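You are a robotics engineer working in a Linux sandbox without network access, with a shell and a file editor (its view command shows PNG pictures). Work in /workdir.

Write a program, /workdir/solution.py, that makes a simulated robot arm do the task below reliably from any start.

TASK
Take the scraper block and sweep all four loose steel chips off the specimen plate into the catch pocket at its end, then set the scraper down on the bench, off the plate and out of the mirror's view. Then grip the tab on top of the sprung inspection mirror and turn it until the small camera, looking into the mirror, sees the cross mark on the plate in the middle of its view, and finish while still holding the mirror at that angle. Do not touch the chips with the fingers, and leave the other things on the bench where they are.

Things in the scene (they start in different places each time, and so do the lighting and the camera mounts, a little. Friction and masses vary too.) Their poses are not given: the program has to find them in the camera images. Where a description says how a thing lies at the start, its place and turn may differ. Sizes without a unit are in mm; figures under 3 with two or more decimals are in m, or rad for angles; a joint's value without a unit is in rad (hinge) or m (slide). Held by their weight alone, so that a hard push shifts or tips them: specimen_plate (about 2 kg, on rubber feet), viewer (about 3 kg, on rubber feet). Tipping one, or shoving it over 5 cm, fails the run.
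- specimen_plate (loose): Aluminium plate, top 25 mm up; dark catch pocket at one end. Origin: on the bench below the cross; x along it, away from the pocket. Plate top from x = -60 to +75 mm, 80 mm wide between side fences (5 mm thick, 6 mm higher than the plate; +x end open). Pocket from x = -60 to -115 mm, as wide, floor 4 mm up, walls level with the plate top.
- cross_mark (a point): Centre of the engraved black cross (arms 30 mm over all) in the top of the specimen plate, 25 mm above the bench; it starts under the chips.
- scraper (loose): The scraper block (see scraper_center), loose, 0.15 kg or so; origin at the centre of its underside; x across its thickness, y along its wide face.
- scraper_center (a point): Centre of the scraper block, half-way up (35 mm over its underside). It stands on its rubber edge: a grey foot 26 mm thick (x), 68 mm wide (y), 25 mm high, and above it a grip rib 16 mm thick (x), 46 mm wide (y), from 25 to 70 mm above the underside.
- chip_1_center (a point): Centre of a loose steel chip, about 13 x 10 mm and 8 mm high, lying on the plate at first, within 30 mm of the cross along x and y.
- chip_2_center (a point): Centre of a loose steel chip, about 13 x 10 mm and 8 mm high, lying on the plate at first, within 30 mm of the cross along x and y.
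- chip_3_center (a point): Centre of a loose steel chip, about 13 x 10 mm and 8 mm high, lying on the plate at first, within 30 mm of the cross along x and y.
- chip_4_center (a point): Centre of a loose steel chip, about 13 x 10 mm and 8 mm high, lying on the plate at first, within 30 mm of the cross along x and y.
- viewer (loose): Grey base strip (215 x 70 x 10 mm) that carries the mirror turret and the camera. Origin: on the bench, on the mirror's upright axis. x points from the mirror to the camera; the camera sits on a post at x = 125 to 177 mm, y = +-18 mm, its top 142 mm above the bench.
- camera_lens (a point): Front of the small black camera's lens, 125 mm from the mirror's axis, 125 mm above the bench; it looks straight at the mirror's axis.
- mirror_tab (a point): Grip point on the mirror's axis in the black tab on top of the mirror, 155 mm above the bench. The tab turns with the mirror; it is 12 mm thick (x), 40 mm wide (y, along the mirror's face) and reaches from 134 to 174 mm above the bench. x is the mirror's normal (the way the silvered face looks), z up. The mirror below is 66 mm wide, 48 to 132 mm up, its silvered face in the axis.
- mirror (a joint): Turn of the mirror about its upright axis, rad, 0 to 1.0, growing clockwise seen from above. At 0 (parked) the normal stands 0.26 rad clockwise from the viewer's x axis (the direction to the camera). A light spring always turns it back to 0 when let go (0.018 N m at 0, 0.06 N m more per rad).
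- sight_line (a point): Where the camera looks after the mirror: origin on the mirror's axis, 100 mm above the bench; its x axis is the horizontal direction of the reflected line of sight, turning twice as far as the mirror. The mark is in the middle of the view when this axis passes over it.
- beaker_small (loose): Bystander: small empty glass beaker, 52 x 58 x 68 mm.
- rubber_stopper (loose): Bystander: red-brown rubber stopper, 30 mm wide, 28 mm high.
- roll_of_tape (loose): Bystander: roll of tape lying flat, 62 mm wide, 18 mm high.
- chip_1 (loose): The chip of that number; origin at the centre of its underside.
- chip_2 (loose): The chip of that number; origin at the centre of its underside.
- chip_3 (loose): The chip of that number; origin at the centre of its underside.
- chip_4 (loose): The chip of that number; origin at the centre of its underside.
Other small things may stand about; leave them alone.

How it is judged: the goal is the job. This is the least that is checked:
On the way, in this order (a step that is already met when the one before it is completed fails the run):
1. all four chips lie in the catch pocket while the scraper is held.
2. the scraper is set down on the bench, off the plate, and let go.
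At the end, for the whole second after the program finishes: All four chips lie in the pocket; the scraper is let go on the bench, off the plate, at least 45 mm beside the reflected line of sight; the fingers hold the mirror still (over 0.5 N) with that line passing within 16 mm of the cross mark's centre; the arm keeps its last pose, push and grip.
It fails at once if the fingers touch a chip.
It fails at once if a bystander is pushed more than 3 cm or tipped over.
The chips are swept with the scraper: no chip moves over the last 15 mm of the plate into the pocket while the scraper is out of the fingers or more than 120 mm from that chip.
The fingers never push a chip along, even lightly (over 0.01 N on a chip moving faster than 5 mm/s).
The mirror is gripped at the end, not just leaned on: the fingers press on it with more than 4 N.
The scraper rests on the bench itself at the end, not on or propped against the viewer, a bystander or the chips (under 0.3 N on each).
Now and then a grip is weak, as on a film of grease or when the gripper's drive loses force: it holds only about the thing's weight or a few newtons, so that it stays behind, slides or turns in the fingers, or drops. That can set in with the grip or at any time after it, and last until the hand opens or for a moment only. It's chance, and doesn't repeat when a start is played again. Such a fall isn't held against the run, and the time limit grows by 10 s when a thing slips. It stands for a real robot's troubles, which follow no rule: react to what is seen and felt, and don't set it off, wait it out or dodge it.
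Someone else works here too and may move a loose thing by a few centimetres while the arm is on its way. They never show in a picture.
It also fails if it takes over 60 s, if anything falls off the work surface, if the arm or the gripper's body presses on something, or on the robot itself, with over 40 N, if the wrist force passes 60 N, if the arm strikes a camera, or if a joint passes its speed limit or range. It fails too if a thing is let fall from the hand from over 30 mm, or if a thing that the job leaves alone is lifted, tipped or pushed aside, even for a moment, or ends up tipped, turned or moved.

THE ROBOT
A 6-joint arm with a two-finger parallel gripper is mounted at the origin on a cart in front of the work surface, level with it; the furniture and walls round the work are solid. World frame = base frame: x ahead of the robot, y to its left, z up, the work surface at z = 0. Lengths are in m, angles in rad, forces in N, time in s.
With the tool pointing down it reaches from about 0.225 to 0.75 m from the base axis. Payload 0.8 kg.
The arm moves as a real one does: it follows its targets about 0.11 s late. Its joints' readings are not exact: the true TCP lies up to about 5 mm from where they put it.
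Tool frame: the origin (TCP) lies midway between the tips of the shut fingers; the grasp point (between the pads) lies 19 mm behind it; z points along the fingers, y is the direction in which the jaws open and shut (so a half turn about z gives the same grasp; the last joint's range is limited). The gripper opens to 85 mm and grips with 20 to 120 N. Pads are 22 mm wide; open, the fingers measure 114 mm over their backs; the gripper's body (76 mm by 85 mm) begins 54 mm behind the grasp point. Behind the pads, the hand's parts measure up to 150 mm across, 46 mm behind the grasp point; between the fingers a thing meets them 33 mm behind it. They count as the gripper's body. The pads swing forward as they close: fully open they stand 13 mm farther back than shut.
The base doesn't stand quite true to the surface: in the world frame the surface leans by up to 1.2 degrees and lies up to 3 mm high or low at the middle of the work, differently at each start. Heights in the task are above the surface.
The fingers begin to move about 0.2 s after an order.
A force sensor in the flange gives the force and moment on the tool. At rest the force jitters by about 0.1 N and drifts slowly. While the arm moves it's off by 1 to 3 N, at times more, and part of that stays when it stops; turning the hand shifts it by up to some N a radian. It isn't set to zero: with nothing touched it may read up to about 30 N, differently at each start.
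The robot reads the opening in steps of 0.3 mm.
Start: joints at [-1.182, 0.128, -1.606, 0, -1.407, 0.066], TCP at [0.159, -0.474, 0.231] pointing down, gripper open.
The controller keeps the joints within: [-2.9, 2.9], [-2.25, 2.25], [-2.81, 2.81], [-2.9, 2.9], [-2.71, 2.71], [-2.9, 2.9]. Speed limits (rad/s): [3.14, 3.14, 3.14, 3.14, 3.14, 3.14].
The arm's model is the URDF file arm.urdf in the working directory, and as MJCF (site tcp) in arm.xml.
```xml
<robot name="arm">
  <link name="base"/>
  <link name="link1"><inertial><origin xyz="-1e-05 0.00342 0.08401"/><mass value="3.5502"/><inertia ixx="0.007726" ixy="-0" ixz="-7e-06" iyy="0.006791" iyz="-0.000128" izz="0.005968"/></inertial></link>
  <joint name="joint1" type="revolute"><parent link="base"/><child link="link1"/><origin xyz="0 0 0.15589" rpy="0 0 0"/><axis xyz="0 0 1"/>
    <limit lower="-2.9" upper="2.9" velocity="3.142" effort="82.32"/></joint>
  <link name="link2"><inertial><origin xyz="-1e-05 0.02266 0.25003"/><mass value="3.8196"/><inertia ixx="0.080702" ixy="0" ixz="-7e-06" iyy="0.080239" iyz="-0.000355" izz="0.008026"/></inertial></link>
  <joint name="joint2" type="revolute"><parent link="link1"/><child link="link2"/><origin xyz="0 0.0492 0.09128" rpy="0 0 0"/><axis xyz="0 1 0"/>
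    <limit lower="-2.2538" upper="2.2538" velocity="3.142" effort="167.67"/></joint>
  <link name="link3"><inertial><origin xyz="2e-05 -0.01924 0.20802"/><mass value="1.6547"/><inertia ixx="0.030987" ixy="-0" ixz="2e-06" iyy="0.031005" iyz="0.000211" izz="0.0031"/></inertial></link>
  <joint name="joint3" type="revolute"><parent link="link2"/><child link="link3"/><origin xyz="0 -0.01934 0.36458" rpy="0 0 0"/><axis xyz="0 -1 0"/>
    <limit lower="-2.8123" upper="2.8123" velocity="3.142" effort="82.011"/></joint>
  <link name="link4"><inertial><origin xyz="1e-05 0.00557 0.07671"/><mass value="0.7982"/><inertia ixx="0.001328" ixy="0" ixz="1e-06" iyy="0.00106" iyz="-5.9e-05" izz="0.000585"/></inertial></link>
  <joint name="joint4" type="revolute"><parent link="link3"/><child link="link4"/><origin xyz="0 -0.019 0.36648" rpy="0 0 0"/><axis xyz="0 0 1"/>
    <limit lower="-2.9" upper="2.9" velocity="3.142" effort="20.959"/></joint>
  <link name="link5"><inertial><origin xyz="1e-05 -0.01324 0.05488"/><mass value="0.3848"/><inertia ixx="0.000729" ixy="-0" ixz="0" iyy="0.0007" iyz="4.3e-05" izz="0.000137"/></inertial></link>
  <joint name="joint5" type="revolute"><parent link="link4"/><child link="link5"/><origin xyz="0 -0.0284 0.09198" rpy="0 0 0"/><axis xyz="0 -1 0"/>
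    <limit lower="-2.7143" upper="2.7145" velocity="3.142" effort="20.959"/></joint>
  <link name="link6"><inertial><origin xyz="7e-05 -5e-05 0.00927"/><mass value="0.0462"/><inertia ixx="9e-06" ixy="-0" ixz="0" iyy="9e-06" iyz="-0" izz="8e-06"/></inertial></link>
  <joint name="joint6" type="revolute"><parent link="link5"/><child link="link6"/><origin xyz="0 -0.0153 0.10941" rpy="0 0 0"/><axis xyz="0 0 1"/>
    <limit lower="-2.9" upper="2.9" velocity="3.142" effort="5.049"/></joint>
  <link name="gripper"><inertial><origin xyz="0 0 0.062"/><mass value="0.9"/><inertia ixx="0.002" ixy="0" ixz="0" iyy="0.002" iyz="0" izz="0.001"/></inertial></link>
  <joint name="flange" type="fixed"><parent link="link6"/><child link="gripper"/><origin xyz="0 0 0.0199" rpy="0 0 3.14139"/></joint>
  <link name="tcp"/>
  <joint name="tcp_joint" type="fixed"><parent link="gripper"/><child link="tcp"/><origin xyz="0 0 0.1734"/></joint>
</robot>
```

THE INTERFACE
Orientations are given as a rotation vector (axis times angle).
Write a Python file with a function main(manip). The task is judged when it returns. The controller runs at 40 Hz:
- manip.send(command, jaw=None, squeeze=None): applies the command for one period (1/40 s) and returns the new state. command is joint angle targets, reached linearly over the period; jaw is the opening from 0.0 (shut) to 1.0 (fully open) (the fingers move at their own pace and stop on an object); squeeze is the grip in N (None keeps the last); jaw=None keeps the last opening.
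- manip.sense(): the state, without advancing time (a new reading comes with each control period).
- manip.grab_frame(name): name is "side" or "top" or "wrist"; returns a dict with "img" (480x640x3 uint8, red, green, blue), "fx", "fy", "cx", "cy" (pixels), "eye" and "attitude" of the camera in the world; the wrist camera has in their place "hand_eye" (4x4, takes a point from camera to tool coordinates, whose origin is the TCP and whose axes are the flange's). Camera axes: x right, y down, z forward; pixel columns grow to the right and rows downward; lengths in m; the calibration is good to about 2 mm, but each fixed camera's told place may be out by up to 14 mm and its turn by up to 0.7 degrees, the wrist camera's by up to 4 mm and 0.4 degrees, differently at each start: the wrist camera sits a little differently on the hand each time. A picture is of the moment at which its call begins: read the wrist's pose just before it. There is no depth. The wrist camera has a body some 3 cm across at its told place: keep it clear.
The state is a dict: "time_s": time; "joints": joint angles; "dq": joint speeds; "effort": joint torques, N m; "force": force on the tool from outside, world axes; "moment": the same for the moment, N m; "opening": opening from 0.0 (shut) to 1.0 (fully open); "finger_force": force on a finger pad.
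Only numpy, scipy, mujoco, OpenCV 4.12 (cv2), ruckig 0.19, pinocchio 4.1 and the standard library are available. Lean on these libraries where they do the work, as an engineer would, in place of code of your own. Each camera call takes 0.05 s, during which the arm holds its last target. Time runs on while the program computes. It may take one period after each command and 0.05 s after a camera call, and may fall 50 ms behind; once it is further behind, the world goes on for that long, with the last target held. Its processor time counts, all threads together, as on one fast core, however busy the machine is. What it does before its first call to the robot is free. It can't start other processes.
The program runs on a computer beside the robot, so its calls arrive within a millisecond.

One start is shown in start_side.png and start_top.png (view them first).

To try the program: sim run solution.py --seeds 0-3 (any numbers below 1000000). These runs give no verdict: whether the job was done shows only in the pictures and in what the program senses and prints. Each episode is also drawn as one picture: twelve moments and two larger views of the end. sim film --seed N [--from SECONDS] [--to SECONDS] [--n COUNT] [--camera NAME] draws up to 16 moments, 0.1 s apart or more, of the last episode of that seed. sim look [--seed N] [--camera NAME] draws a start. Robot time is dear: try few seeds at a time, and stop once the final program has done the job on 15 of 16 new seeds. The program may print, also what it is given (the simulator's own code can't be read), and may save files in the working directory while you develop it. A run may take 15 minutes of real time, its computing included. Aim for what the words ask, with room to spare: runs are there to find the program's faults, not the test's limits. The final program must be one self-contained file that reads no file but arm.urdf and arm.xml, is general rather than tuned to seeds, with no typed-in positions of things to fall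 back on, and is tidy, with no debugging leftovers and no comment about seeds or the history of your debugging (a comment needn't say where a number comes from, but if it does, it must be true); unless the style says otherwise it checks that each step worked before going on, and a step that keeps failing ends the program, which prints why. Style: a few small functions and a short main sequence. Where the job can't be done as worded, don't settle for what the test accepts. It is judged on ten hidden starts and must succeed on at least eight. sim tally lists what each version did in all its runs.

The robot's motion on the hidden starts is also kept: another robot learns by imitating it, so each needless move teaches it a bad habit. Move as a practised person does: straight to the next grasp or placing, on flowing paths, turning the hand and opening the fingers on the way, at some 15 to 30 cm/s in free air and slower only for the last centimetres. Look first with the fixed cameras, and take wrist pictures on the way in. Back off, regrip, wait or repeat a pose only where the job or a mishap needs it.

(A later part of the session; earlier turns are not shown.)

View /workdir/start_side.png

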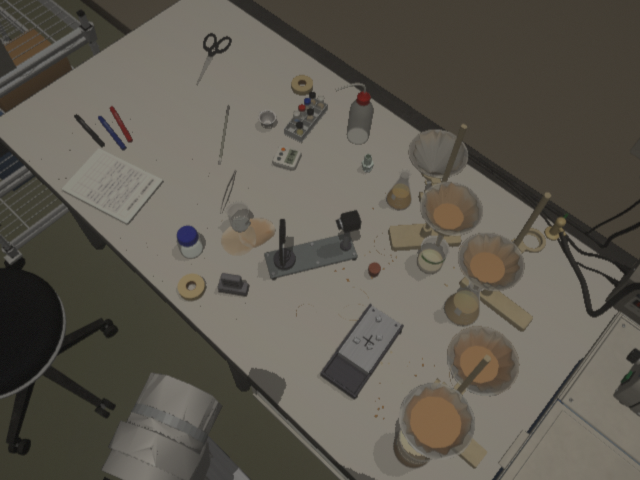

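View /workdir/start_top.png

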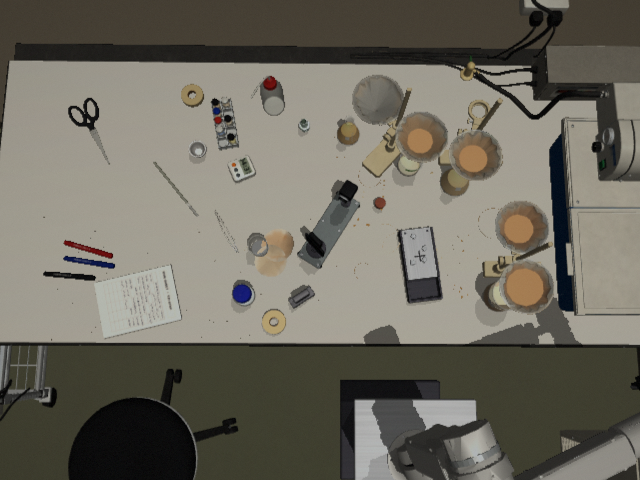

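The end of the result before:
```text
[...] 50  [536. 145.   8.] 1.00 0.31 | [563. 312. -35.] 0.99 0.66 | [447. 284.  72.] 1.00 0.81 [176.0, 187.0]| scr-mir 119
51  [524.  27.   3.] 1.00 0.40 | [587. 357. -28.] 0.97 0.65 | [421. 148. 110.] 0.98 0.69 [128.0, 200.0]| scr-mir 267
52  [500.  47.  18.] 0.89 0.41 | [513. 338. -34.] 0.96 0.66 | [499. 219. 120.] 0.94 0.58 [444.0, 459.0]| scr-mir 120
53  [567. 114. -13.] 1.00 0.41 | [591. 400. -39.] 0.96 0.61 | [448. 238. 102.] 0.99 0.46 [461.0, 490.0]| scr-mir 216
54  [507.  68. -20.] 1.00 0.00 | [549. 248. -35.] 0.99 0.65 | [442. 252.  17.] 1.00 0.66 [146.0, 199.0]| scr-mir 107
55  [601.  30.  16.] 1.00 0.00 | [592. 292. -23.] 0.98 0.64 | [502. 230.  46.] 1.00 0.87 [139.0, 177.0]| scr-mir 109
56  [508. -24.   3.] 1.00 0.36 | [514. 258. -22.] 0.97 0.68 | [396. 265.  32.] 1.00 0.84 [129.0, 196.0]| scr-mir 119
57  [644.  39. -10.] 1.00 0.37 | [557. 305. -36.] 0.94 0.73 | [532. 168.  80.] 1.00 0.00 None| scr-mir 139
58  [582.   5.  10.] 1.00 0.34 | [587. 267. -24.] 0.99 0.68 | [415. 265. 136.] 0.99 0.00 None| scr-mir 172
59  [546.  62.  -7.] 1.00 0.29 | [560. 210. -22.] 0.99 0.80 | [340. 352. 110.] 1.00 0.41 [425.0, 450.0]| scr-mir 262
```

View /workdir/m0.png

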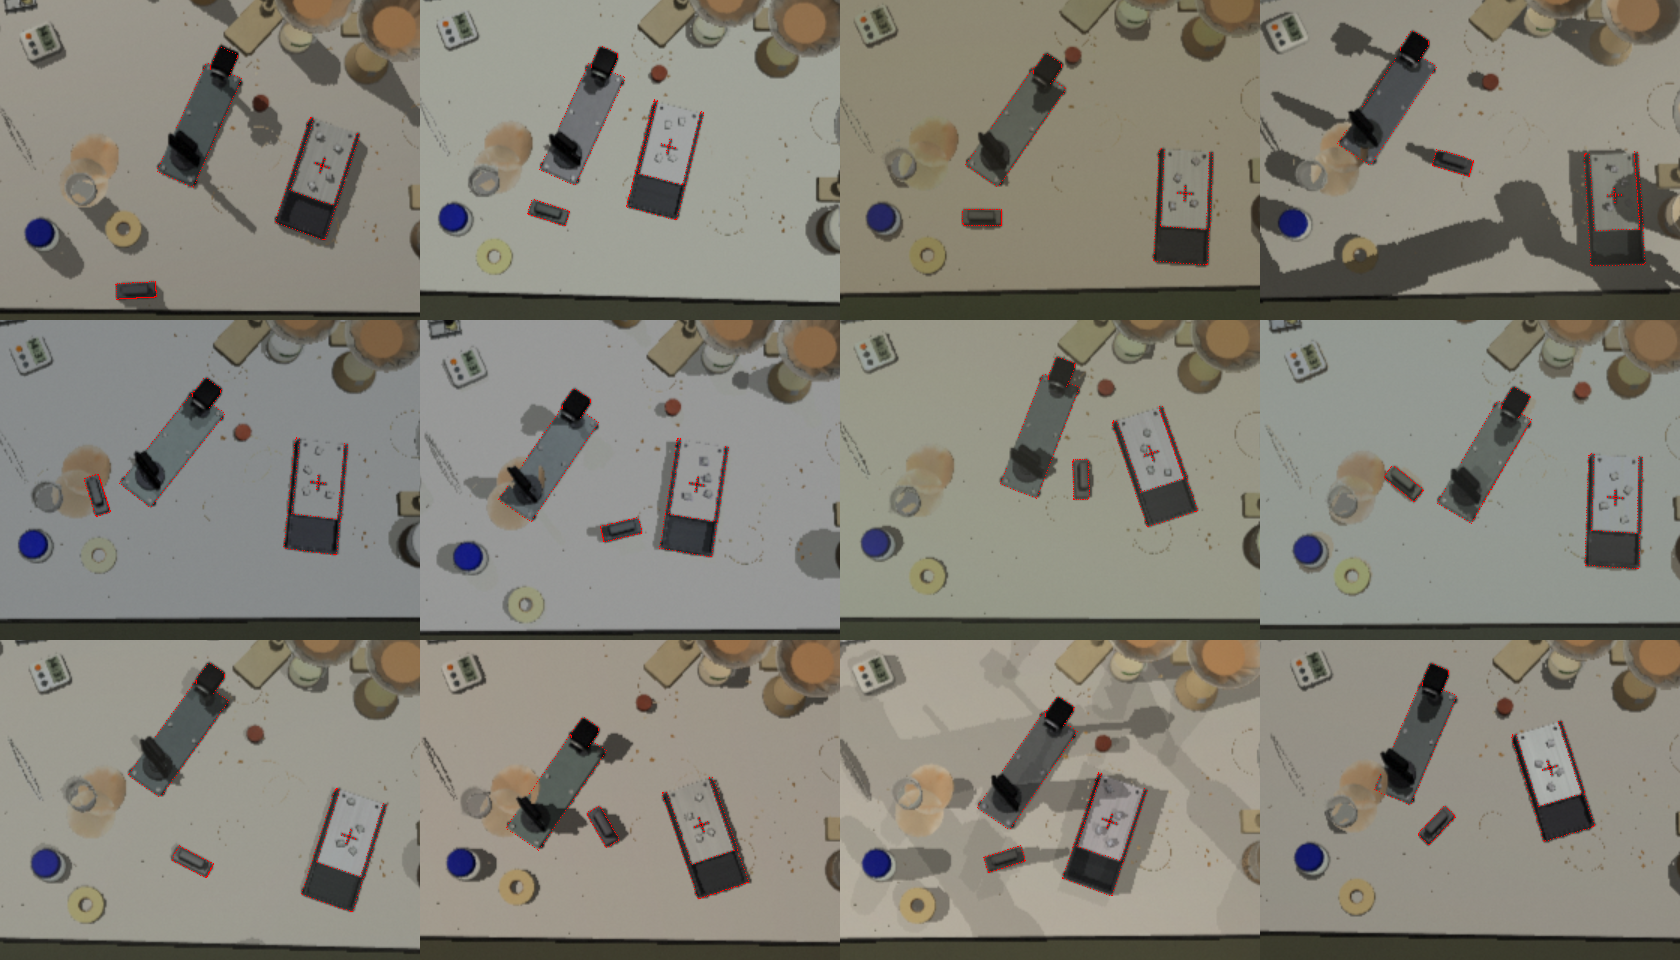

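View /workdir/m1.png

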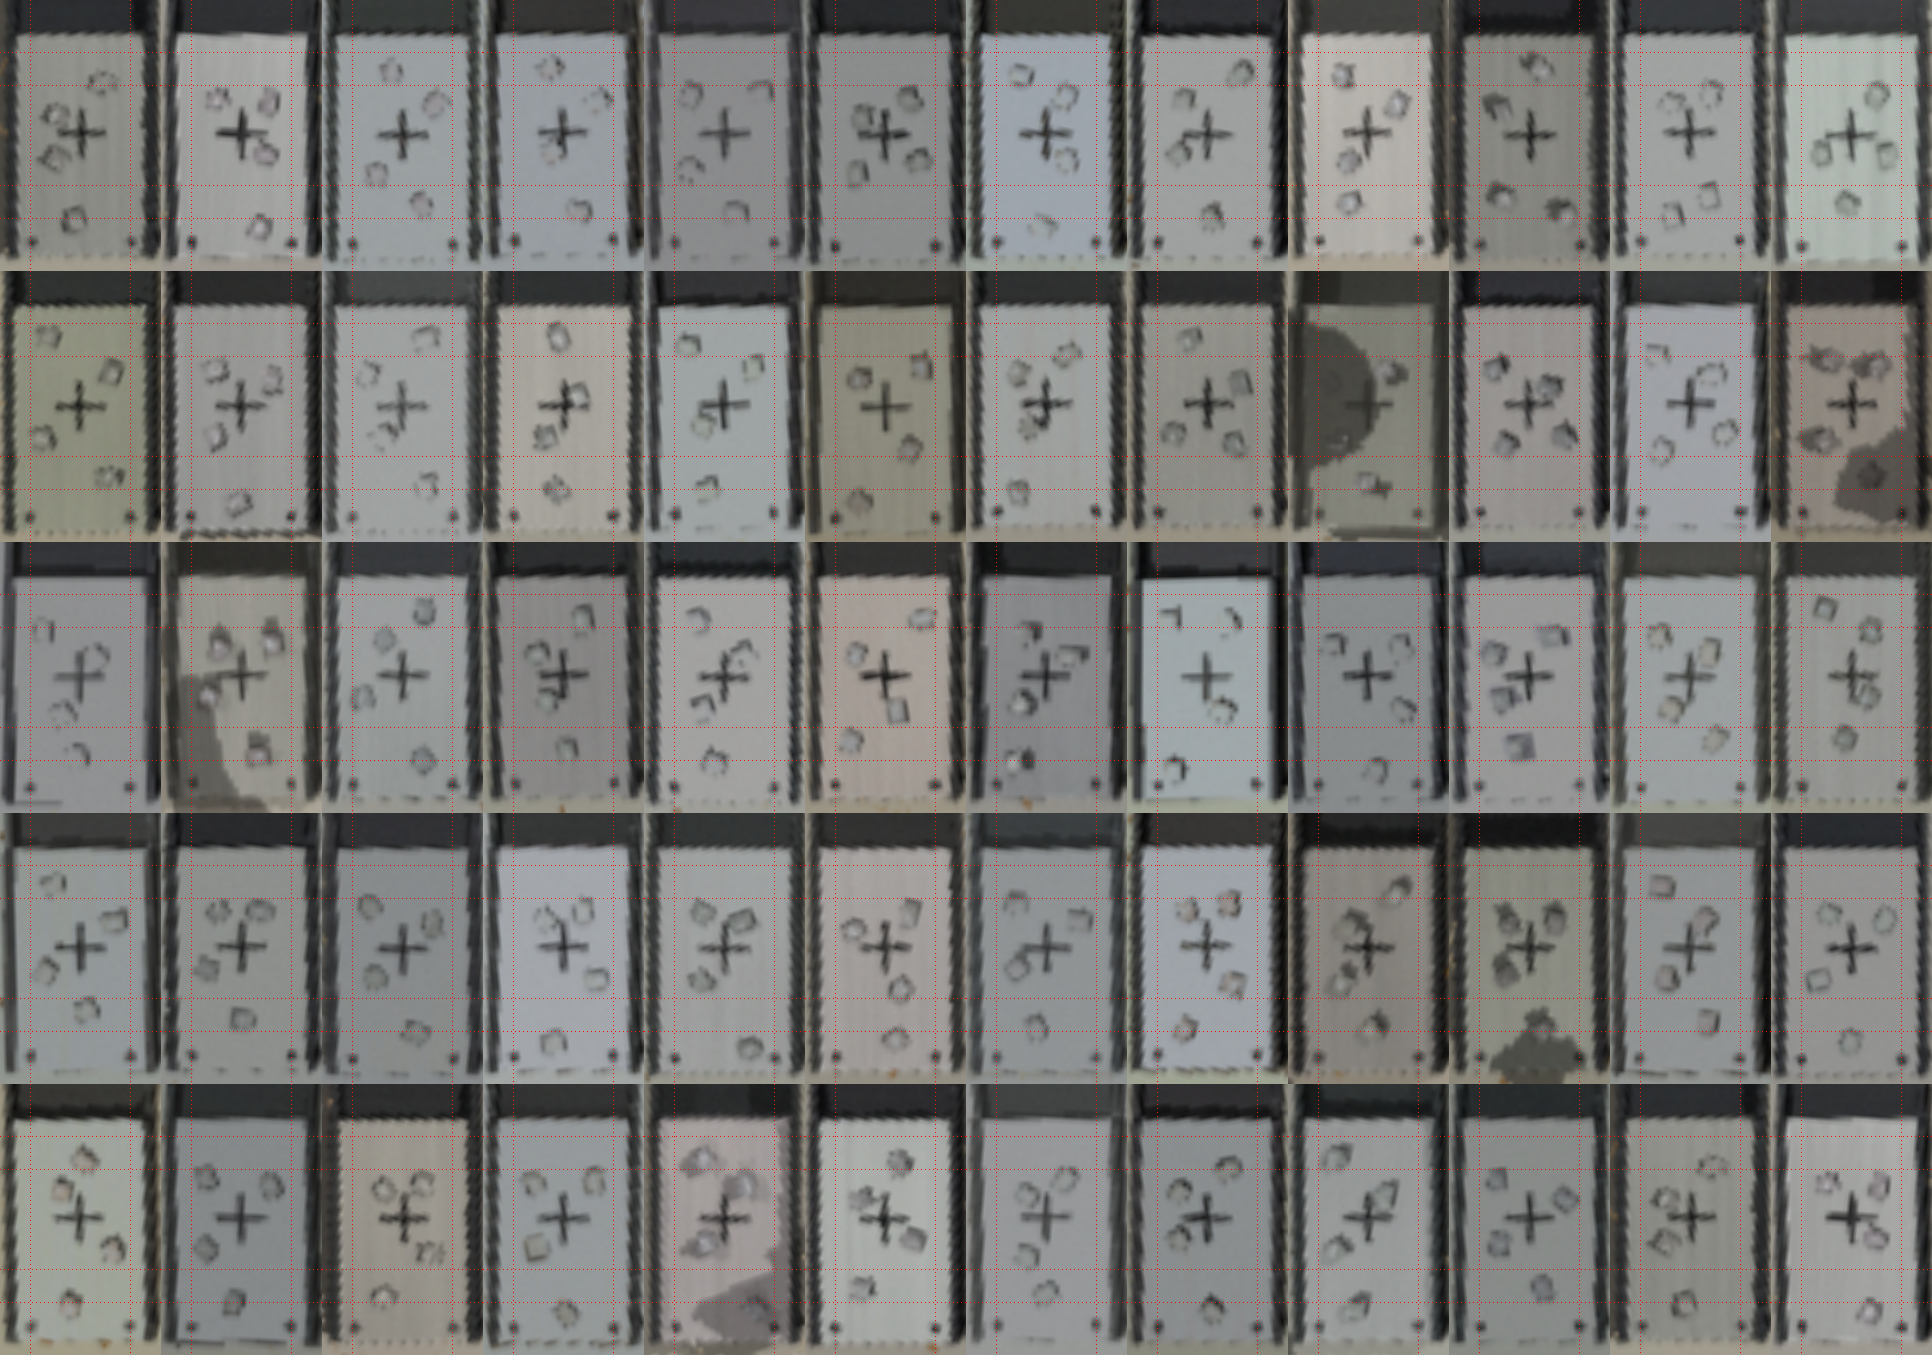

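```bash
cd /workdir; cat > solution.py <<'E'
"""Sweep the chips into the pocket, put the scraper away, and aim the mirror at the cross.

Things are found by matching box models to picture edges: roughly with the top camera, then
closely with the wrist camera on the way in. The hand points down throughout, so its pose is
(x, y, z, yaw); its moves are straight strokes that overlap to make flowing paths.
"""
import itertools
import math
from pathlib import Path

import cv2
import mujoco
import numpy as np
import ruckig
from scipy.spatial.transform import Rotation

cv2.setNumThreads(1)

MM = 0.001
PERIOD = 1 / 40
TRIES = 4

FAST, SWEEP, NEAR, TOUCH = 0.28, 0.10, 0.12, 0.025  # speeds, m/s
TURN_RADIUS = 0.16          # m of stroke that a radian of yaw counts for
JAW_WIDTH = 85 * MM
JAW_READY = 0.55            # opening on the way to a grasp
SQUEEZE = 50.0              # N

CRUISE_Z = 0.23             # fingertips clear of the mirror's tab
CARRY_Z = 0.115             # scraper clear of the beaker
RIB_GRIP_Z = 31 * MM        # fingertips above the scraper's underside
TAB_GRIP_Z = 142 * MM       # fingertips above the bench
SWEEP_Z = 27.5 * MM         # scraper's underside: just over the plate, well below the chips' tops
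SWEEP_FROM, SWEEP_TO = 89 * MM, -56 * MM  # scraper's centre along the plate; starts beyond the open end
PARKED = 0.26               # rad from the viewer's x axis to the parked mirror's normal
MIRROR_ROOM = 0.13          # kept between the hand's axis and the mirror's when passing low


class Failure(Exception):
    """A step that cannot be done."""


# ---------------------------------------------------------------- geometry

def frame(x, y, z, yaw):
    """Upright 4x4 pose."""
    c, s = np.cos(yaw), np.sin(yaw)
    return np.array([[c, -s, 0, x], [s, c, 0, y], [0, 0, 1, z], [0, 0, 0, 1.0]])


def hand_frame(x, y, z, yaw):
    """4x4 pose of the hand pointing down."""
    return frame(x, y, z, yaw) @ np.diag([1.0, -1, -1, 1])


def apply(pose, points):
    return np.asarray(points) @ pose[:3, :3].T + pose[:3, 3]


def heading(pose):
    return np.arctan2(pose[1, 0], pose[0, 0])


def nearest(angle, to, period=np.pi):
    """The equivalent of an angle that is closest to another."""
    return to + (angle - to + period / 2) % period - period / 2


def unit(v):
    return v / (np.linalg.norm(v, axis=-1, keepdims=True) + 1e-12)


def segment_distance(points, a, b):
    along = np.clip(((points - a) * (b - a)).sum(-1) / (((b - a) ** 2).sum(-1) + 1e-12), 0, 1)
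    return np.linalg.norm(points - a - along[..., None] * (b - a), axis=-1)


def ray_entries(low, high, eye, points):
    """How far along each ray from the eye (1 at its point) it enters each box; inf if it misses."""
    slope = 1 / (points - eye + 1e-12)[:, None]
    a, b = (low - eye) * slope, (high - eye) * slope
    enter, leave = np.minimum(a, b).max(2), np.maximum(a, b).min(2)
    return np.where(enter <= leave, enter, np.inf)


# ---------------------------------------------------------------- vision

BLACK, DARK, LIGHT, HIDDEN = 0, 1, 2, 9     # tones; edges next to a HIDDEN box are not used


class Model:
    """A thing as boxes (x0, x1, y0, y1, z0, z1, edge radius, tone) in mm, with points along their edges.

    level is the height of the edges by which it is searched for, step the spacing of the points."""

    def __init__(self, boxes, level, step):
        boxes = np.array(boxes, float)
        self.low, self.high, self.tone = boxes[:, 0:6:2] * MM, boxes[:, 1:6:2] * MM, boxes[:, 7]
        rows = []
        for low, high, radius, tone in zip(self.low, self.high, boxes[:, 6] * MM, self.tone):
            for axis, a, b in itertools.product(range(3), (low, high), (low, high)):
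                length = high[axis] - low[axis] - 2 * radius
                count = int(length / (step * MM)) if tone != HIDDEN else 0
                for k in range(count):
                    point = np.empty(3)
                    point[axis] = low[axis] + radius + length * (k + 0.5) / count
                    point[axis - 1], point[axis - 2] = a[axis - 1], b[axis - 2]
                    rows.append([*point, *np.eye(3)[axis], radius])
        self.points, self.along, self.radius = np.hsplit(np.array(rows), [3, 6])
        self.middle = np.r_[(self.low.min(0) + self.high.max(0))[:2] / 2, level * MM]
        self.half = (self.high.max(0) - self.middle)[:2]
        self.sparse = np.flatnonzero(np.abs(self.points[:, 2] - level * MM) < 55 * MM)[::2]

    def distance(self, pose, places):
        """Distance of places on the bench from the thing's footprint."""
        local = (places - pose[:2, 3]) @ pose[:2, :2] - self.middle[:2]
        return np.linalg.norm(np.maximum(np.abs(local) - self.half, 0), axis=-1)

    def tones(self, eye, points):
        """Tone of the first box on each ray from the eye; the bench is light."""
        enter = ray_entries(self.low, self.high, eye, points)
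        return np.where(np.isfinite(enter.min(1)), self.tone[enter.argmin(1)], LIGHT)

    def outline(self, pose, view, some=slice(None)):
        """Visible edge points, their edges' directions, and normals from the darker to the lighter side."""
        points, eye = self.points[some], apply(np.linalg.inv(pose), view.eye)
        normals = unit(np.cross(self.along[some], points - eye))
        ahead, behind = (self.tones(eye, points + side * 0.2 * MM * normals) for side in (1, -1))
        normals *= np.sign(ahead - behind)[:, None]
        points = points - normals * self.radius[some] * (np.abs(normals).sum(1, keepdims=True) - 1)
        keep = (ahead != behind) & (np.maximum(ahead, behind) != HIDDEN)
        keep[keep] = view.sees(apply(pose, points[keep]))
        return points[keep], self.along[some][keep], normals[keep]


PLATE = Model([(-120, -60, -45, 45, 2, 25, 0, DARK), (-60, 75, -40, 40, 2, 25, 0, LIGHT),
               (-60, 75, 40, 45, 2, 31, 0, DARK), (-60, 75, -45, -40, 2, 31, 0, DARK),
               (-15, 15, -1.25, 1.25, 25, 25.1, 0, BLACK), (-1.25, 1.25, -15, 15, 25, 25.1, 0, BLACK)], 25, 5)
SCRAPER = Model([(-13, 13, -34, 34, 0, 4, 0, DARK), (-13, 13, -34, 34, 4, 25, 2, DARK),
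                 (-8, 8, -23, 23, 22, 70, 3, DARK)], 20, 3)
VIEWER = Model([(-42, 173, -35, 35, 2, 10, 1, DARK), (-22, 22, -33, 33, 48, 174, 0, HIDDEN),
                (125, 141, -13, 13, 112, 138, 0, HIDDEN), (141, 177, -17, 17, 110, 142, 2, BLACK)], 10, 5)
MIRROR = Model([(-6, 6, -20, 20, 134, 174, 2, BLACK), (-7, -2, -33, 33, 48, 132, 0, BLACK),
                (-2, 0, -33, 33, 48, 132, 0, HIDDEN)], 155, 3)
# The tips of the two pads in the tool frame at JAW_READY.
PADS = Model([(-7.5, 7.5, 23.35, 30.35, -12, -3, 0, DARK), (-7.5, 7.5, -30.35, -23.35, -12, -3, 0, DARK),
              (-12, 12, 23, 45, -50, -9, 0, HIDDEN), (-12, 12, -45, -23, -50, -9, 0, HIDDEN)], -3, 0.7)

# How far a fit may leave its guess: three shifts (m) and three turns (rad) in the model's axes.
FLAT = (0.01, 0.01, 1e-4, 1e-4, 1e-4, 0.1)
FREE = (0.02, 0.02, 0.008, 0.012, 0.012, 0.1)
IN_JAWS = (5e-4, 0.01, 0.01, 0.1, 0.003, 0.003)
SHIFT = (0.004, 0.004, 0.004, 1e-5, 1e-5, 1e-5)


class View:
    """A picture and its camera's pose. A wrist picture also has the hand's pose and boxes that block the view."""

    def __init__(self, shot, pose, hand=None, blocks=()):
        self.shot, self.pose, self.eye, self.hand = shot, pose, pose[:3, 3], hand
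        self.blocks = np.reshape(blocks, (-1, 6)) * MM
        self.lens = np.array([[shot["fx"], 0, shot["cx"]], [0, shot["fy"], shot["cy"]], [0, 0, 1]])
        self.shade = cv2.log(cv2.cvtColor(shot["img"], cv2.COLOR_RGB2GRAY).astype(np.float32) + 30)

    def project(self, points):
        pixels = (points - self.eye) @ self.pose[:3, :3] @ self.lens.T
        return pixels[..., :2] / pixels[..., 2:]

    def sees(self, points):
        pixels = self.project(points)
        seen = ((pixels > 4) & (pixels < np.array(self.shade.shape[::-1]) - 5)).all(-1)
        if len(self.blocks):
            to_hand = np.linalg.inv(self.hand)
            enter = ray_entries(self.blocks[:, 0::2], self.blocks[:, 1::2], apply(to_hand, self.eye),
                                apply(to_hand, points))
            seen &= enter.min(1) > 1
        return seen

    def plan(self, image, pose, cell, half):
        """The image redrawn on a pose's xy plane: rows along x, columns along y, half cells to each side."""
        grid = np.array([[0, cell, -cell * half[0]], [cell, 0, -cell * half[1]], [0, 0, 1]])
        warp = self.lens @ (np.linalg.inv(self.pose) @ pose)[:3, [0, 1, 3]] @ grid
        return cv2.warpPerspective(image, warp, (2 * half[1] + 1, 2 * half[0] + 1),
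                                   flags=cv2.INTER_LINEAR | cv2.WARP_INVERSE_MAP, borderMode=cv2.BORDER_REPLICATE)


def search(model, view, guess, reach, turns, cell, count=1):
    """Slide and turn the model's outline over the picture round a guess; returns the best poses."""
    pivot = apply(guess, model.middle)
    span, margin = int(reach / cell), int((np.linalg.norm(model.half) + 40 * MM) / cell)
    plan = cv2.GaussianBlur(view.plan(view.shade, frame(*pivot, 0), cell, [span + margin] * 2), (0, 0), 0.8)
    gx, gy = np.gradient(plan)
    size = np.hypot(gx, gy) + 0.02
    fields = [(np.maximum(gx * math.cos(k * np.pi / 8) + gy * math.sin(k * np.pi / 8), 0) / size) ** 2
              for k in range(16)]
    poses = [frame(*pivot, turn) @ frame(*-pivot, 0) @ guess for turn in turns]
    best = np.zeros((2 * span + 1,) * 2, np.float32)
    best_pose = np.zeros(best.shape, int)
    for index, pose in enumerate(poses):
        points, _, normals = model.outline(pose, view, model.sparse)
        rays = apply(pose, points) - view.eye
        spots = view.eye + rays * ((pivot[2] - view.eye[2]) / rays[:, 2:]) - pivot
        cells = np.clip(np.rint(spots[:, :2] / cell).astype(int) + margin, 0, 2 * margin)
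        facing = normals @ pose[:3, :3].T
        bins = np.rint(np.arctan2(facing[:, 1], facing[:, 0]) * 8 / np.pi).astype(int) % 16
        score = np.zeros_like(best)
        for (i, j), k in zip(cells.tolist(), bins.tolist()):
            score += fields[k][i:i + 2 * span + 1, j:j + 2 * span + 1]
        score /= len(points) + 5
        best_pose[score > best] = index
        np.maximum(best, score, out=best)
    found = []
    for _ in range(count):
        i, j = np.unravel_index(best.argmax(), best.shape)
        found.append(frame((i - span) * cell, (j - span) * cell, 0, 0) @ poses[best_pose[i, j]])
        cv2.circle(best, (int(j), int(i)), int(15 * MM / cell), 0, -1)
    return found


def edges_across(view, pixels, across, reach):
    """Offsets (px) and strengths (0 to 1) of the dark-to-light steps on short lines through the pixels."""
    offsets = np.arange(-reach - 2, reach + 3)
    lines = pixels[:, None] + offsets[:, None] * across[:, None]
    beside = across[:, None, ::-1] * [1, -1]
    profile = sum(cv2.remap(view.shade, (lines + k * beside).astype(np.float32), None, cv2.INTER_LINEAR,
                            borderMode=cv2.BORDER_REPLICATE) for k in (-1, 0, 1)) / 3
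    slope = profile[:, 2:] - profile[:, :-2]
    left, middle, right = slope[:, :-2], slope[:, 1:-1], slope[:, 2:]
    is_edge = (middle >= left) & (middle > right) & (middle > 0.04)
    where = offsets[2:-2] + 0.5 * (right - left) / np.maximum(2 * middle - left - right, 1e-6)
    return where, is_edge * np.minimum(middle / np.maximum(0.6 * middle.max(1, keepdims=True), 0.15), 1) ** 2


def fit(model, view, guess, slack, reaches):
    """Pull the model's outline onto the picture's edges; returns the pose and the share that matched."""
    pose, change, slack = guess, np.zeros(6), np.array(slack)
    for reach in reaches:
        points, along, normals = model.outline(pose, view)
        if len(points) < 15:
            return guess, 0.0
        pixels, ahead, aside = (view.project(apply(pose, points + MM * d)) for d in (0, along, normals))
        across = unit((ahead - pixels)[:, ::-1] * [1, -1])
        gain = ((aside - pixels) * across).sum(1, keepdims=True) / MM
        where, strength = edges_across(view, pixels, across * np.sign(gain), reach)
        jacobian = np.abs(gain) * np.hstack([normals, np.cross(points, normals)])
        start, rows = change.copy(), np.arange(len(points))
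        for width in (0.7 * reach, 0.4 * reach, 0.25 * reach):
            misses = where - (jacobian @ (change - start))[:, None]
            weights = strength / (1 + (misses / width) ** 2) ** 2
            pick = rows, weights.argmax(1)
            weighted = jacobian.T * weights[pick] / width ** 2
            change += np.linalg.solve(weighted @ jacobian + np.diag(slack ** -2),
                                      weighted @ misses[pick] - change / slack ** 2)
        step = frame(*change[:3], 0)
        step[:3, :3] = Rotation.from_rotvec(change[3:]).as_matrix()
        pose = guess @ step
    return pose, float(np.mean((np.abs(misses[pick]) < 1.5) * np.sqrt(strength[pick])))


def best_fit(model, view, guesses, slack, reaches):
    return max((fit(model, view, guess, slack, reaches) for guess in guesses), key=lambda found: found[1])


def locate(model, view, guess, reach=0.07, turn=0.3):
    """A thing's pose from a wrist picture, even if it has been moved from the guess; None if it isn't seen."""
    guess = frame(*guess[:3, 3], heading(guess))
    turns = np.linspace(-turn, turn, 2 * round(turn * np.linalg.norm(model.half) / (6 * MM)) + 1) if turn else [0]
    pose, match = best_fit(model, view, search(model, view, guess, reach, turns, 2 * MM, 2), FREE, (9, 5, 3))
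    trace("locate", model, view, guess, pose, match)
    return pose if match > 0.65 else None


def trace(*args):
    pass


class Scene:
    """Where things are: first as the top camera shows them, then as the wrist camera corrects them."""

    CELL, HALF, CENTRE = 3 * MM, (110, 200), (0.45, 0.0)    # map of the bench within the arm's reach

    def __init__(self, view):
        self.view = view
        axes = [c + self.CELL * np.arange(-h, h + 1) for c, h in zip(self.CENTRE, self.HALF)]
        self.places = np.stack(np.meshgrid(*axes, indexing="ij"), -1)
        self.map = view.plan(view.shot["img"], frame(*self.CENTRE, 0, 0), self.CELL, self.HALF)
        rows = np.median(self.map.sum(2), axis=1)
        self.edge = axes[0][np.argmax(rows[4:] - rows[:-4]) + 2]
        self.plate = self.find("plate", PLATE, self.candidates(PLATE, 2 * np.pi, 72, 4 * MM, 3))
        ends = self.candidates(VIEWER, 2 * np.pi, 72, 4 * MM, 3)
        ends += [pose @ frame(2 * VIEWER.middle[0], 0, 0, np.pi) for pose in ends]
        self.viewer = self.find("viewer", VIEWER, ends)
        self.scraper = self.find("scraper", SCRAPER, [
            pose for pose in self.candidates(SCRAPER, np.pi, 18, 3 * MM, 20)
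            if min(PLATE.distance(self.plate, pose[:2, 3]), VIEWER.distance(self.viewer, pose[:2, 3])) > 15 * MM])
        self.room = self.free_room()

    def candidates(self, model, circle, steps, cell, count):
        under_camera = frame(self.edge + 0.22, self.view.eye[1], 0, 0)
        poses = search(model, self.view, under_camera, 0.42, np.arange(steps) * circle / steps, cell, count)
        return [pose for pose in poses if pose[0, 3] > self.edge and np.linalg.norm(pose[:2, 3]) < 0.76]

    def find(self, name, model, guesses):
        pose, match = best_fit(model, self.view, guesses, FLAT, (4, 3)) if guesses else (None, 0)
        trace("find", model, self.view, pose, pose, match)
        if match < 0.55:
            raise Failure(f"the top camera does not show the {name}")
        return pose

    def free_room(self):
        """Distance from each place on the map to the nearest outline bigger than a speck, the scraper's aside."""
        smooth = cv2.GaussianBlur(np.log(self.map + np.float32(30)), (0, 0), 1.2)
        steep = np.hypot(*np.gradient(smooth, axis=(0, 1))).max(2) > 0.018
        steep &= SCRAPER.distance(self.scraper, self.places) > 15 * MM
        _, labels, stats, _ = cv2.connectedComponentsWithStats(steep.astype(np.uint8))
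        busy = steep & (stats[labels, cv2.CC_STAT_AREA] > 45)
        return cv2.distanceTransform((~busy).astype(np.uint8), cv2.DIST_L2, 5) * self.CELL

    @property
    def cross(self):
        return apply(self.plate, [0, 0, 25 * MM])


# ---------------------------------------------------------------- the arm

class Stroke:
    """A jerk-limited move along a straight line in (x, y, z, yaw), to be added to any others under way."""

    def __init__(self, begin, vector, speed=None):
        """Covers the vector from rest to rest or, with no speed given, brakes from that velocity."""
        size = max(np.linalg.norm(vector[:3]), abs(vector[3]) * TURN_RADIUS, 1e-6)
        order, self.profile = ruckig.InputParameter(1), ruckig.Trajectory(1)
        order.max_acceleration, order.max_jerk = [1.0], [6.0]
        if speed is None:
            order.control_interface, order.current_velocity = ruckig.ControlInterface.Velocity, [size]
            order.max_acceleration, order.max_jerk = [2.5], [40.0]
        else:
            order.target_position, order.max_velocity = [size], [speed]
        ruckig.Ruckig(1).calculate(order, self.profile)
        self.begin, self.end, self.direction = begin, begin + self.profile.duration, vector / size
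        self.length = self.profile.at_time(self.profile.duration)[0][0]

    def left(self, time):
        return self.direction * (self.length - self.profile.at_time(min(time, self.end) - self.begin)[0][0])


class Arm:
    def __init__(self, manip):
        self.model = mujoco.MjModel.from_xml_path(str(Path("arm.xml")))
        self.data = mujoco.MjData(self.model)
        self.manip, self.state = manip, manip.sense()
        self.joints = np.array(self.state["joints"])
        self.goal = np.r_[self.hand[:3, 3], heading(self.hand)]
        self.strokes, self.jaw = [], JAW_READY
        self.camera_shift = np.zeros(3)

    def forward(self, joints):
        self.data.qpos[:] = joints
        mujoco.mj_kinematics(self.model, self.data)
        mujoco.mj_comPos(self.model, self.data)
        pose = frame(*self.data.site("tcp").xpos, 0)
        pose[:3, :3] = self.data.site("tcp").xmat.reshape(3, 3)
        return pose

    def inverse(self, target):
        joints, jacobian = self.joints, np.zeros((6, 6))
        for _ in range(3):
            pose = self.forward(joints)
            mujoco.mj_jacSite(self.model, self.data, jacobian[:3], jacobian[3:], self.model.site("tcp").id)
            error = np.r_[target[:3, 3] - pose[:3, 3], Rotation.from_matrix(target[:3, :3] @ pose[:3, :3].T).as_rotvec()]
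            joints = joints + np.linalg.solve(jacobian, error)
        if (np.abs(joints) > self.model.jnt_range[:, 1] - 0.02).any() or np.abs(joints - self.joints).max() > 0.3:
            raise Failure("the hand's path is out of reach")
        return joints

    @property
    def hand(self):
        return self.forward(self.state["joints"])

    @property
    def time(self):
        return self.state["time_s"]

    @property
    def gap(self):
        return self.state["opening"] * JAW_WIDTH

    def ordered(self, ahead=0.0):
        """The pose that the strokes call for."""
        return self.goal - sum(stroke.left(self.time + ahead) for stroke in self.strokes)

    def move(self, xy=None, z=None, yaw=None, speed=FAST):
        """Start a stroke to a new goal, on top of those under way."""
        new = [*((None, None) if xy is None else xy), z, yaw]
        goal = np.array([old if value is None else value for old, value in zip(self.goal, new)])
        self.state = self.manip.sense()
        self.strokes.append(Stroke(self.time, goal - self.goal, speed))
        self.goal = goal

    def brake(self):
        here = self.ordered()
        self.strokes = [Stroke(self.time, (self.ordered(1e-3) - here) / 1e-3)]
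        self.goal = here + self.strokes[0].left(self.time)

    def step(self, lead=0.0):
        self.state = self.manip.sense()
        self.strokes = [stroke for stroke in self.strokes if stroke.end > self.time]
        self.joints = self.inverse(hand_frame(*self.ordered(PERIOD + lead)))
        self.state = self.manip.send(self.joints, self.jaw, SQUEEZE)

    def run(self, until=lambda: False, early=0.0):
        """Go on until the condition holds (True) or the strokes have only `early` seconds left (False)."""
        while not until():
            if all(stroke.end - early <= self.time for stroke in self.strokes):
                return False
            self.step()
        return True

    def wait(self, seconds, until=lambda: False):
        end = self.time + seconds
        while self.time < end - 1e-6 and not until():
            self.step()

    def felt(self):
        """A function that gives the change of the wrist force from now on."""
        before = self.state["force"].copy()
        return lambda: self.state["force"] - before

    def shoot(self, camera):
        """Take a picture in passing: the target runs ahead just before it, to make up for being held during it."""
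        self.step(lead=PERIOD / 2)
        self.step(lead=PERIOD)
        hand = self.hand
        return self.manip.grab_frame(camera), hand

    def look(self, holding=False):
        shot, hand = self.shoot("wrist")
        inner = self.gap / MM / 2 - 1
        blocks = [(-12, 12, inner, inner + 17, -60, 0), (-12, 12, -inner - 17, -inner, -60, 0),
                  (-20, 20, inner, 70, -90, -36), (-20, 20, -70, -inner, -90, -36)]
        if holding:
            blocks += [(-36, 36, -15, 15, 4, 33), (-25, 25, -10, 10, -41, 4)]
        return View(shot, hand @ frame(*self.camera_shift, 0) @ shot["hand_eye"], hand, blocks)

    def calibrate(self, view):
        """Find how the wrist camera sits on the hand from where it shows the pads; returns the view corrected."""
        told = View(view.shot, view.shot["hand_eye"])
        pads, match = fit(PADS, told, np.eye(4), SHIFT, (20, 10, 5, 3))
        trace("pads", PADS, told, np.eye(4), pads, match)
        if match > 0.7:
            self.camera_shift = -pads[:3, 3]
        return View(view.shot, view.hand @ frame(*self.camera_shift, 0) @ view.shot["hand_eye"], view.hand,
                    view.blocks / MM)


def top_view(shot):
    pose = frame(*shot["eye"], 0)
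    pose[:3, :3] = Rotation.from_rotvec(shot["attitude"]).as_matrix()
    return View(shot, pose)


def updated(old, new):
    return old if new is None else new


# ---------------------------------------------------------------- the job

def grasp_yaw(scene, near):
    """Of the two ways to grip the rib, the one closest to a yaw, unless it puts the wrist camera by the mirror."""
    yaw = nearest(heading(scene.scraper) + np.pi / 2, near)
    camera = scene.scraper[:2, 3] + apply(hand_frame(0, 0, 0, yaw), [84 * MM, -21 * MM, 0])[:2]
    if np.linalg.norm(camera - scene.viewer[:2, 3]) < 0.085:
        return nearest(yaw + np.pi, near, 2 * np.pi)
    return yaw


def sweep_yaw(scene):
    """Jaws along the plate, with the wrist camera on the viewer's side of it."""
    side = np.sign(apply(np.linalg.inv(scene.plate), scene.viewer[:3, 3])[1])
    return heading(scene.plate) + side * np.pi / 2


def fly_in(arm, scene):
    """Pass in front of the tall glassware, off the bench, until abreast of the plate; then make for the scraper."""
    yaw = grasp_yaw(scene, sweep_yaw(scene) - 0.4)
    arm.move([scene.edge, scene.plate[1, 3]], CRUISE_Z, (arm.goal[3] + yaw) / 2)
    arm.run(early=0.45)
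    arm.move(scene.scraper[:2, 3], yaw=yaw)


def pick_scraper(arm, scene):
    """Come down on the scraper and grip its rib; returns its pose in the hand."""
    def aim(view, reach):
        found = locate(SCRAPER, view, scene.scraper, reach, 0.6)
        if found is None:
            raise Failure("the wrist camera does not show the scraper")
        scene.scraper = found
        rib = apply(found, [0, 0, RIB_GRIP_Z])
        arm.move(rib[:2], yaw=nearest(heading(found) + np.pi / 2, arm.goal[3]))
        return rib[2]

    arm.run(early=0.3)
    view = arm.calibrate(arm.look())
    aim(view, 0.08)
    arm.move(z=0.095)
    scene.viewer = updated(scene.viewer, locate(VIEWER, view, scene.viewer))
    arm.run(early=0.35)
    height = aim(arm.calibrate(arm.look()), 0.05)
    arm.run(lambda: np.linalg.norm((arm.goal - arm.ordered())[:2]) < 6 * MM)
    arm.move(z=height, speed=NEAR)
    arm.run(early=0.15)
    close(arm)
    in_hand = np.linalg.inv(arm.hand) @ scene.scraper
    return in_hand


def close(arm):
    arm.jaw = 0.0
    arm.wait(1.0, lambda: arm.state["finger_force"] > 0.6 * SQUEEZE)
    arm.wait(0.05)


def carry(arm, scene, to, yaw):
    """Lift the scraper and start it on its way to a place, round the mirror if that is in the way."""
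    start, mirror = arm.goal[:2], scene.viewer[:2, 3]
    vias = np.vstack([[to], scene.places[::4, ::4].reshape(-1, 2)])
    cost = np.linalg.norm(vias - start, axis=1) + 1.001 * np.linalg.norm(vias - to, axis=1)
    for post in (mirror, apply(scene.viewer, [0.15, 0, 0])[:2]):
        for end in (start, to):
            room = min(MIRROR_ROOM, np.linalg.norm(end - post))
            cost += 20 * np.maximum(room - segment_distance(post, end, vias), 0)
    via = vias[cost.argmin()]
    arm.move(z=CARRY_Z)
    arm.run(lambda: arm.ordered()[2] > CARRY_Z - 45 * MM)
    if np.linalg.norm(via - to) > 0.02:
        arm.move(via, yaw=(arm.goal[3] + yaw) / 2)
        arm.run(early=0.4)
    arm.move(to, yaw=yaw)


def over_plate(scene, in_hand, x):
    """The hand's position that puts the scraper at x on the plate's centre line, at sweeping height."""
    return apply(scene.plate, [x, 0, SWEEP_Z]) - apply(hand_frame(0, 0, 0, sweep_yaw(scene)), in_hand[:3, 3])


def held_pose(view, in_hand):
    bare = View(view.shot, view.pose)
    pose, match = fit(HELD, bare, view.hand @ in_hand, IN_JAWS, (12, 6, 3))
    trace("held", HELD, bare, view.hand @ in_hand, pose, match)


HELD = Model([(-13, 13, -34, 34, 0, 4, 0, DARK), (-13, 13, -34, 34, 4, 25, 2, DARK),
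              (-8, 8, -23, 23, 22, 70, 3, DARK), (-30, 30, -12, 12, 30, 90, 0, HIDDEN)], 20, 1.5)


def sweep(arm, scene, in_hand):
    def aim(reach):
        view = arm.look(holding=True)
        held_pose(view, in_hand)
        found = locate(PLATE, view, scene.plate, reach)
        if found is None:
            raise Failure("the wrist camera does not show the plate")
        scene.plate = found
        start = over_plate(scene, in_hand, SWEEP_FROM)
        arm.move(start[:2], yaw=sweep_yaw(scene))
        return start[2]

    carry(arm, scene, over_plate(scene, in_hand, SWEEP_FROM)[:2], sweep_yaw(scene))
    arm.run(early=0.25)
    arm.move(z=aim(0.07) + 22 * MM)
    arm.run(early=0.15)
    height = aim(0.03)
    arm.move(z=height, speed=NEAR)
    arm.run(early=0.05)
    end = over_plate(scene, in_hand, SWEEP_TO)
    arm.move(end[:2], end[2], speed=SWEEP)
    arm.run(early=0.9)
    view = arm.look(holding=True)
    held_pose(view, in_hand)
    locate(PLATE, view, scene.plate, 0.01)
    arm.run(early=0.05)
    arm.move(z=CARRY_Z)
    arm.run(early=0.2)
    view = arm.look(holding=True)
    held_pose(view, in_hand)
    scene.plate = updated(scene.plate, locate(PLATE, view, scene.plate, 0.01))


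def parking_place(arm, scene):
    """A roomy place on the bench, on the way to the mirror and well beside its line of sight."""
    places, mirror = scene.places, scene.viewer[:2, 3]
    side = (places - scene.cross[:2]) @ scene.plate[:2, 1] * np.sign((mirror - scene.cross[:2]) @ scene.plate[:2, 1])
    allowed = ((segment_distance(places, mirror, scene.cross[:2]) > 0.10) & (side > 0)
               & (PLATE.distance(scene.plate, places) > 0.06) & (VIEWER.distance(scene.viewer, places) > 0.07)
               & (np.linalg.norm(places - mirror, axis=2) > MIRROR_ROOM + 0.02)
               & (places[..., 0] > scene.edge + 0.05) & (np.linalg.norm(places, axis=2) < 0.7))
    way = np.linalg.norm(places - arm.goal[:2], axis=2) + np.linalg.norm(places - mirror, axis=2)
    cost = np.where(allowed, way + 12 * np.maximum(0.075 - scene.room, 0), np.inf)
    return places.reshape(-1, 2)[cost.argmin()]


def set_down(arm, scene, in_hand):
    place = parking_place(arm, scene)
    carry(arm, scene, place, arm.goal[3])
    arm.run(early=0.3)
    bench = (scene.plate[2, 3] + scene.scraper[2, 3]) / 2
    arm.move(z=bench + in_hand[2, 3] + 6 * MM)
    arm.run(early=0.15)
    arm.move(z=arm.goal[2] - 14 * MM, speed=TOUCH)
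    arm.wait(0.15)
    force = arm.felt()
    touched = arm.run(lambda: force()[2] > 4)
    arm.brake()
    arm.move(z=arm.hand[2, 3])
    print("touch", touched, place, arm.hand[2, 3] - bench - in_hand[2, 3])
    arm.jaw = JAW_READY
    arm.wait(0.8, lambda: arm.gap > 24 * MM)


def grip_tab(arm, scene):
    def aim(reach):
        view = arm.calibrate(arm.look())
        scene.viewer = locate(VIEWER, view, scene.viewer, reach)
        if scene.viewer is None:
            raise Failure("the wrist camera does not show the viewer")
        mirror = locate(MIRROR, view, scene.viewer @ frame(0, 0, 0, -PARKED), 0.012, 0)
        tab = apply(mirror, [0, 0, 155 * MM])
        arm.move(tab[:2], yaw=nearest(heading(mirror) + np.pi / 2, arm.goal[3]))
        return tab[2] - 155 * MM

    arm.move(z=CRUISE_Z + 0.015)
    arm.run(lambda: arm.ordered()[2] > 0.11)
    arm.move(scene.viewer[:2, 3], yaw=nearest(heading(scene.viewer) - PARKED + np.pi / 2, arm.goal[3]))
    arm.run(early=0.3)
    aim(0.08)
    arm.move(z=0.195)
    arm.run(early=0.2)
    bench = aim(0.05)
    arm.run(lambda: np.linalg.norm((arm.goal - arm.ordered())[:2]) < 6 * MM)
    arm.move(z=bench + TAB_GRIP_Z, speed=NEAR)
    arm.run(early=0.15)
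    close(arm)


def turn_mirror(arm, scene):
    to_cross = scene.cross[:2] - scene.viewer[:2, 3]
    sight = nearest(np.arctan2(to_cross[1], to_cross[0]), heading(scene.viewer), 2 * np.pi)
    normal = (sight + heading(scene.viewer)) / 2
    arm.move(yaw=nearest(normal + np.pi / 2, arm.goal[3] - 0.5), speed=NEAR)
    arm.run()
    arm.wait(0.2)
    view = arm.look()
    viewer = locate(VIEWER, view, scene.viewer, 0.01, 0)
    mirror = locate(MIRROR, view, frame(*scene.viewer[:3, 3], normal), 0.012, 0)
    print("normal", np.degrees(normal))


def main(manip):
    arm = Arm(manip)
    try:
        scene = Scene(top_view(manip.grab_frame("top")))
        fly_in(arm, scene)
        in_hand = pick_scraper(arm, scene)
        sweep(arm, scene, in_hand)
        set_down(arm, scene, in_hand)
        grip_tab(arm, scene)
        turn_mirror(arm, scene)
    except Failure as failure:
        print(f"Stopped: {failure}.")
E
cat > tail.py <<'E'

import pickle as _pk, os as _os, time as _tm
_main=main
class _Rec:
    def __init__(s,m): s.m=m;s.log=[];s.fr=[];s.ev=[]
    def sense(s): return s.m.sense()
    def send(s,q,j=None,f=None):
        st=s.m.send(q,j,f);s.log.append((np.array(q),j,st));return st
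    def grab_frame(s,n):
        st=s.m.sense();f=s.m.grab_frame(n);f['s']=st;f['name']=n;f['k']=len(s.fr);s.fr.append(f);return f
def _d(T): return ' '.join('%7.1f'%v for v in np.r_[T[:3,3]*1e3,np.degrees([heading(T),T[0,2],T[1,2]])]) if T is not None else None
def main(manip):
    global fit
    r=_Rec(manip);names={id(v):k for k,v in globals().items() if isinstance(v,Model)}
    _fit=fit
    def fit(model,view,guess,slack,reaches):
        T,q=_fit(model,view,guess,slack,reaches)
        r.ev.append((names[id(model)],view.shot['k'],view.pose,view.hand,view.blocks,guess,T,q));return T,q
    try: _main(r)
    finally:
        t=manip.sense()['time_s']
        for n in('top','side','wrist'): r.grab_frame(n)
        key='%.4f_%.4f'%tuple(r.fr[0]['eye'][:2]);name='r%d'%(_tm.time()*1e3%1e9)
        _pk.dump((r.log,r.fr,r.ev),open('/workdir/data/%s.pkl'%name,'wb'));print('REC',name,'t=%.1f'%t)
E
cat > go.sh <<'E'
cat solution.py tail.py > dev.py; sim run dev.py --seeds $1 | tee -a runs.txt
E
cat > an.py <<'E'
import sys,pickle,cv2,numpy as np,mujoco
import solution as S
from solution import *
from explore import fk
np.set_printoptions(precision=2,suppress=True,linewidth=200)
def d(T): return ' '.join('%7.1f'%v for v in np.r_[T[:3,3]*1e3,np.degrees([heading(T),T[0,2],T[1,2]])])
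def load(n): return pickle.load(open(f'data/{n}.pkl','rb'))
def best(ev):
    b={}
    for e in ev:
        if (e[0],e[1]) not in b or e[7]>b[e[0],e[1]][7]: b[e[0],e[1]]=e
    return list(b.values())
def show(n,out='m.png'):
    log,fr,ev=load(n);ims={f['k']:(255*(f['img']/220.).clip(0,1)**.7).astype(np.uint8) for f in fr}
    for name,k,pose,hand,blocks,g,T,q in best(ev):
        print('%-8s %2d t=%5.2f'%(name,k,fr[k]['s']['time_s']),d(T),'q=%.2f'%q, 'rel '+d(np.linalg.inv(g)@T) if name in('HELD',) else 'tab %s'%(apply(T,[0,0,.155])*1e3) if name=='MIRROR' else '')
        v=View(fr[k],pose,hand,blocks/MM);M=getattr(S,name)
        for p in v.project(apply(T,M.outline(T,v)[0])): cv2.circle(ims[k],tuple(np.rint(p).astype(int).tolist()),0,(0,255,0))
    L=list(ims.values())
    for k,i in enumerate(L): cv2.putText(i,'%d t=%.1f'%(k,fr[k]['s']['time_s']),(5,20),0,.7,(255,255,0),2)
    while len(L)%4: L.append(L[0]*0)
    cv2.imwrite(out,np.vstack([np.hstack(L[i:i+4]) for i in range(0,len(L),4)])[...,::-1])
def plot(n,out='p.png'):
    log,fr,ev=load(n);t=np.array([s['time_s'] for _,_,s in log]);P=np.array([fk(s['joints'])[0] for _,_,s in log]);F=np.array([s['force'] for _,_,s in log])
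    v=np.r_[0,np.linalg.norm(np.diff(P,axis=0),axis=1)/np.diff(t)]
    rows=[('speed,z',[v,P[:,2]],0,.45),('force',list((F-np.median(F,0)).T),-15,15),('finger N, gap mm',[[s['finger_force'] for _,_,s in log],[s['opening']*85 for _,_,s in log]],0,90)]
    im=np.full((900,1800,3),255,np.uint8);k=1780/t[-1]
    for x in range(int(t[-1])+1): cv2.line(im,(int(x*k),0),(int(x*k),900),(220,)*3);cv2.putText(im,str(x),(int(x*k),895),0,.5,(0,0,0))
    for r,(nm,ys,lo,hi) in enumerate(rows):
        cv2.putText(im,f'{nm} {lo}..{hi}',(5,r*300+15),0,.5,(0,0,0))
        for j in range(7): cv2.line(im,(0,r*300+290-j*48),(1800,r*300+290-j*48),(220,)*3)
        for y,c in zip(ys,[(0,0,220),(0,150,0),(220,0,0)]): cv2.polylines(im,[np.c_[t*k,r*300+290-(np.array(y)-lo)/(hi-lo)*288].astype(np.int32)],False,c)
    cv2.imwrite(out,im);print('gaps',[(round(a,2),round(b,3)) for a,b in zip(t.tolist(),np.diff(t).tolist()) if b>.08])
if __name__=='__main__': show(sys.argv[1]);plot(sys.argv[1])
E
sh go.sh 0; python3 an.py $(ls -t data | head -1 | sed s/.pkl//)
```

```text
seed 0: ran (18.37 s, 0.23 s of it while the program computed)
  peaks (forces smoothed over 0.04 s; joint_speed as a share of its limit): {'wrist_N': 30.01, 'joint_speed': 0.43}
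  printed:
    touch True [0.393 0.234] -0.00014451822953003707
    normal -61.86445341714853
    REC r214883481 t=16.9
seed 0 drawn, picture: /workdir/pics/film_4_0.png
1 run
PLATE     0 t= 0.00   463.4    69.8     0.0   -19.7    -0.0    -0.0 q=1.00 
VIEWER    0 t= 0.00   550.2   399.9     0.0   -21.4     0.0    -0.0 q=0.97 
SCRAPER   0 t= 0.00   394.2   309.1     0.0    19.6     0.0     0.0 q=1.00 
PADS      1 t= 3.42    -1.3    -0.0    -2.6     0.0     0.0     0.0 q=0.87 
SCRAPER   1 t= 3.42   381.6   308.2     2.4    18.8     0.4     0.5 q=0.95 
VIEWER    1 t= 3.42   537.7   397.8     0.1   -20.6     0.0     0.0 q=0.73 
PADS      2 t= 4.12    -1.3    -0.0    -2.7     0.0    -0.0     0.0 q=0.87 
SCRAPER   2 t= 4.12   383.2   307.8    -1.1    19.2     0.8     0.2 q=0.97 
HELD      3 t= 7.12   534.9    59.4    83.0   -16.7     0.4    -1.1 q=0.97 rel     0.8    -0.6    -1.5    -0.0    -0.1    -0.9
PLATE     3 t= 7.12   455.2    70.5    -1.5   -19.2     0.4    -0.1 q=0.96 
HELD      4 t= 7.67   539.5    40.2    51.6   -19.2     0.5    -0.9 q=0.97 rel     0.9    -0.8    -2.2    -0.1    -0.1    -0.6
PLATE     4 t= 7.67   455.4    70.7    -1.4   -19.2     0.5    -0.2 q=0.98 
HELD      5 t= 9.05   479.1    61.8    24.0   -19.3     0.2    -1.6 q=0.97 rel     0.8    -0.6    -2.0    -0.0    -0.1    -1.4
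PLATE     5 t= 9.05   456.1    70.3    -0.9   -19.1     0.1     0.1 q=0.83 
HELD      6 t=10.38   403.1    89.0    68.9   -19.3     0.1    -2.1 q=0.82 rel     0.3    -0.0    -0.2    -0.1    -0.0    -1.8
PLATE     6 t=10.38   455.5    69.8    -2.5   -19.3     0.6    -0.5 q=0.98 
PADS      7 t=13.97    -1.3    -0.1    -2.7     0.0    -0.0     0.0 q=0.87 
VIEWER    7 t=13.97   535.4   399.5    -1.9   -20.3     0.2    -0.3 q=0.91 
MIRROR    7 t=13.97   535.7   399.1    -3.5   -34.8     0.7    -0.8 q=0.99 tab [537.42 396.82 151.48]
PADS      8 t=14.53    -1.3    -0.1    -2.8     0.0    -0.0     0.0 q=0.87 
VIEWER    8 t=14.53   535.4   399.1    -2.9   -20.1    -0.3    -0.5 q=0.90 
MIRROR    8 t=14.53   534.8   398.1    -4.7   -35.1     0.7    -1.1 q=0.98 tab [536.65 395.22 150.3 ]
VIEWER    9 t=16.88   545.2   396.1    -3.5   -20.2     0.2    -0.1 q=0.95 
MIRROR    9 t=16.88   535.1   399.7    -4.1   -61.6     0.6    -0.6 q=0.89 tab [536.76 398.16 150.92]
gaps []
```

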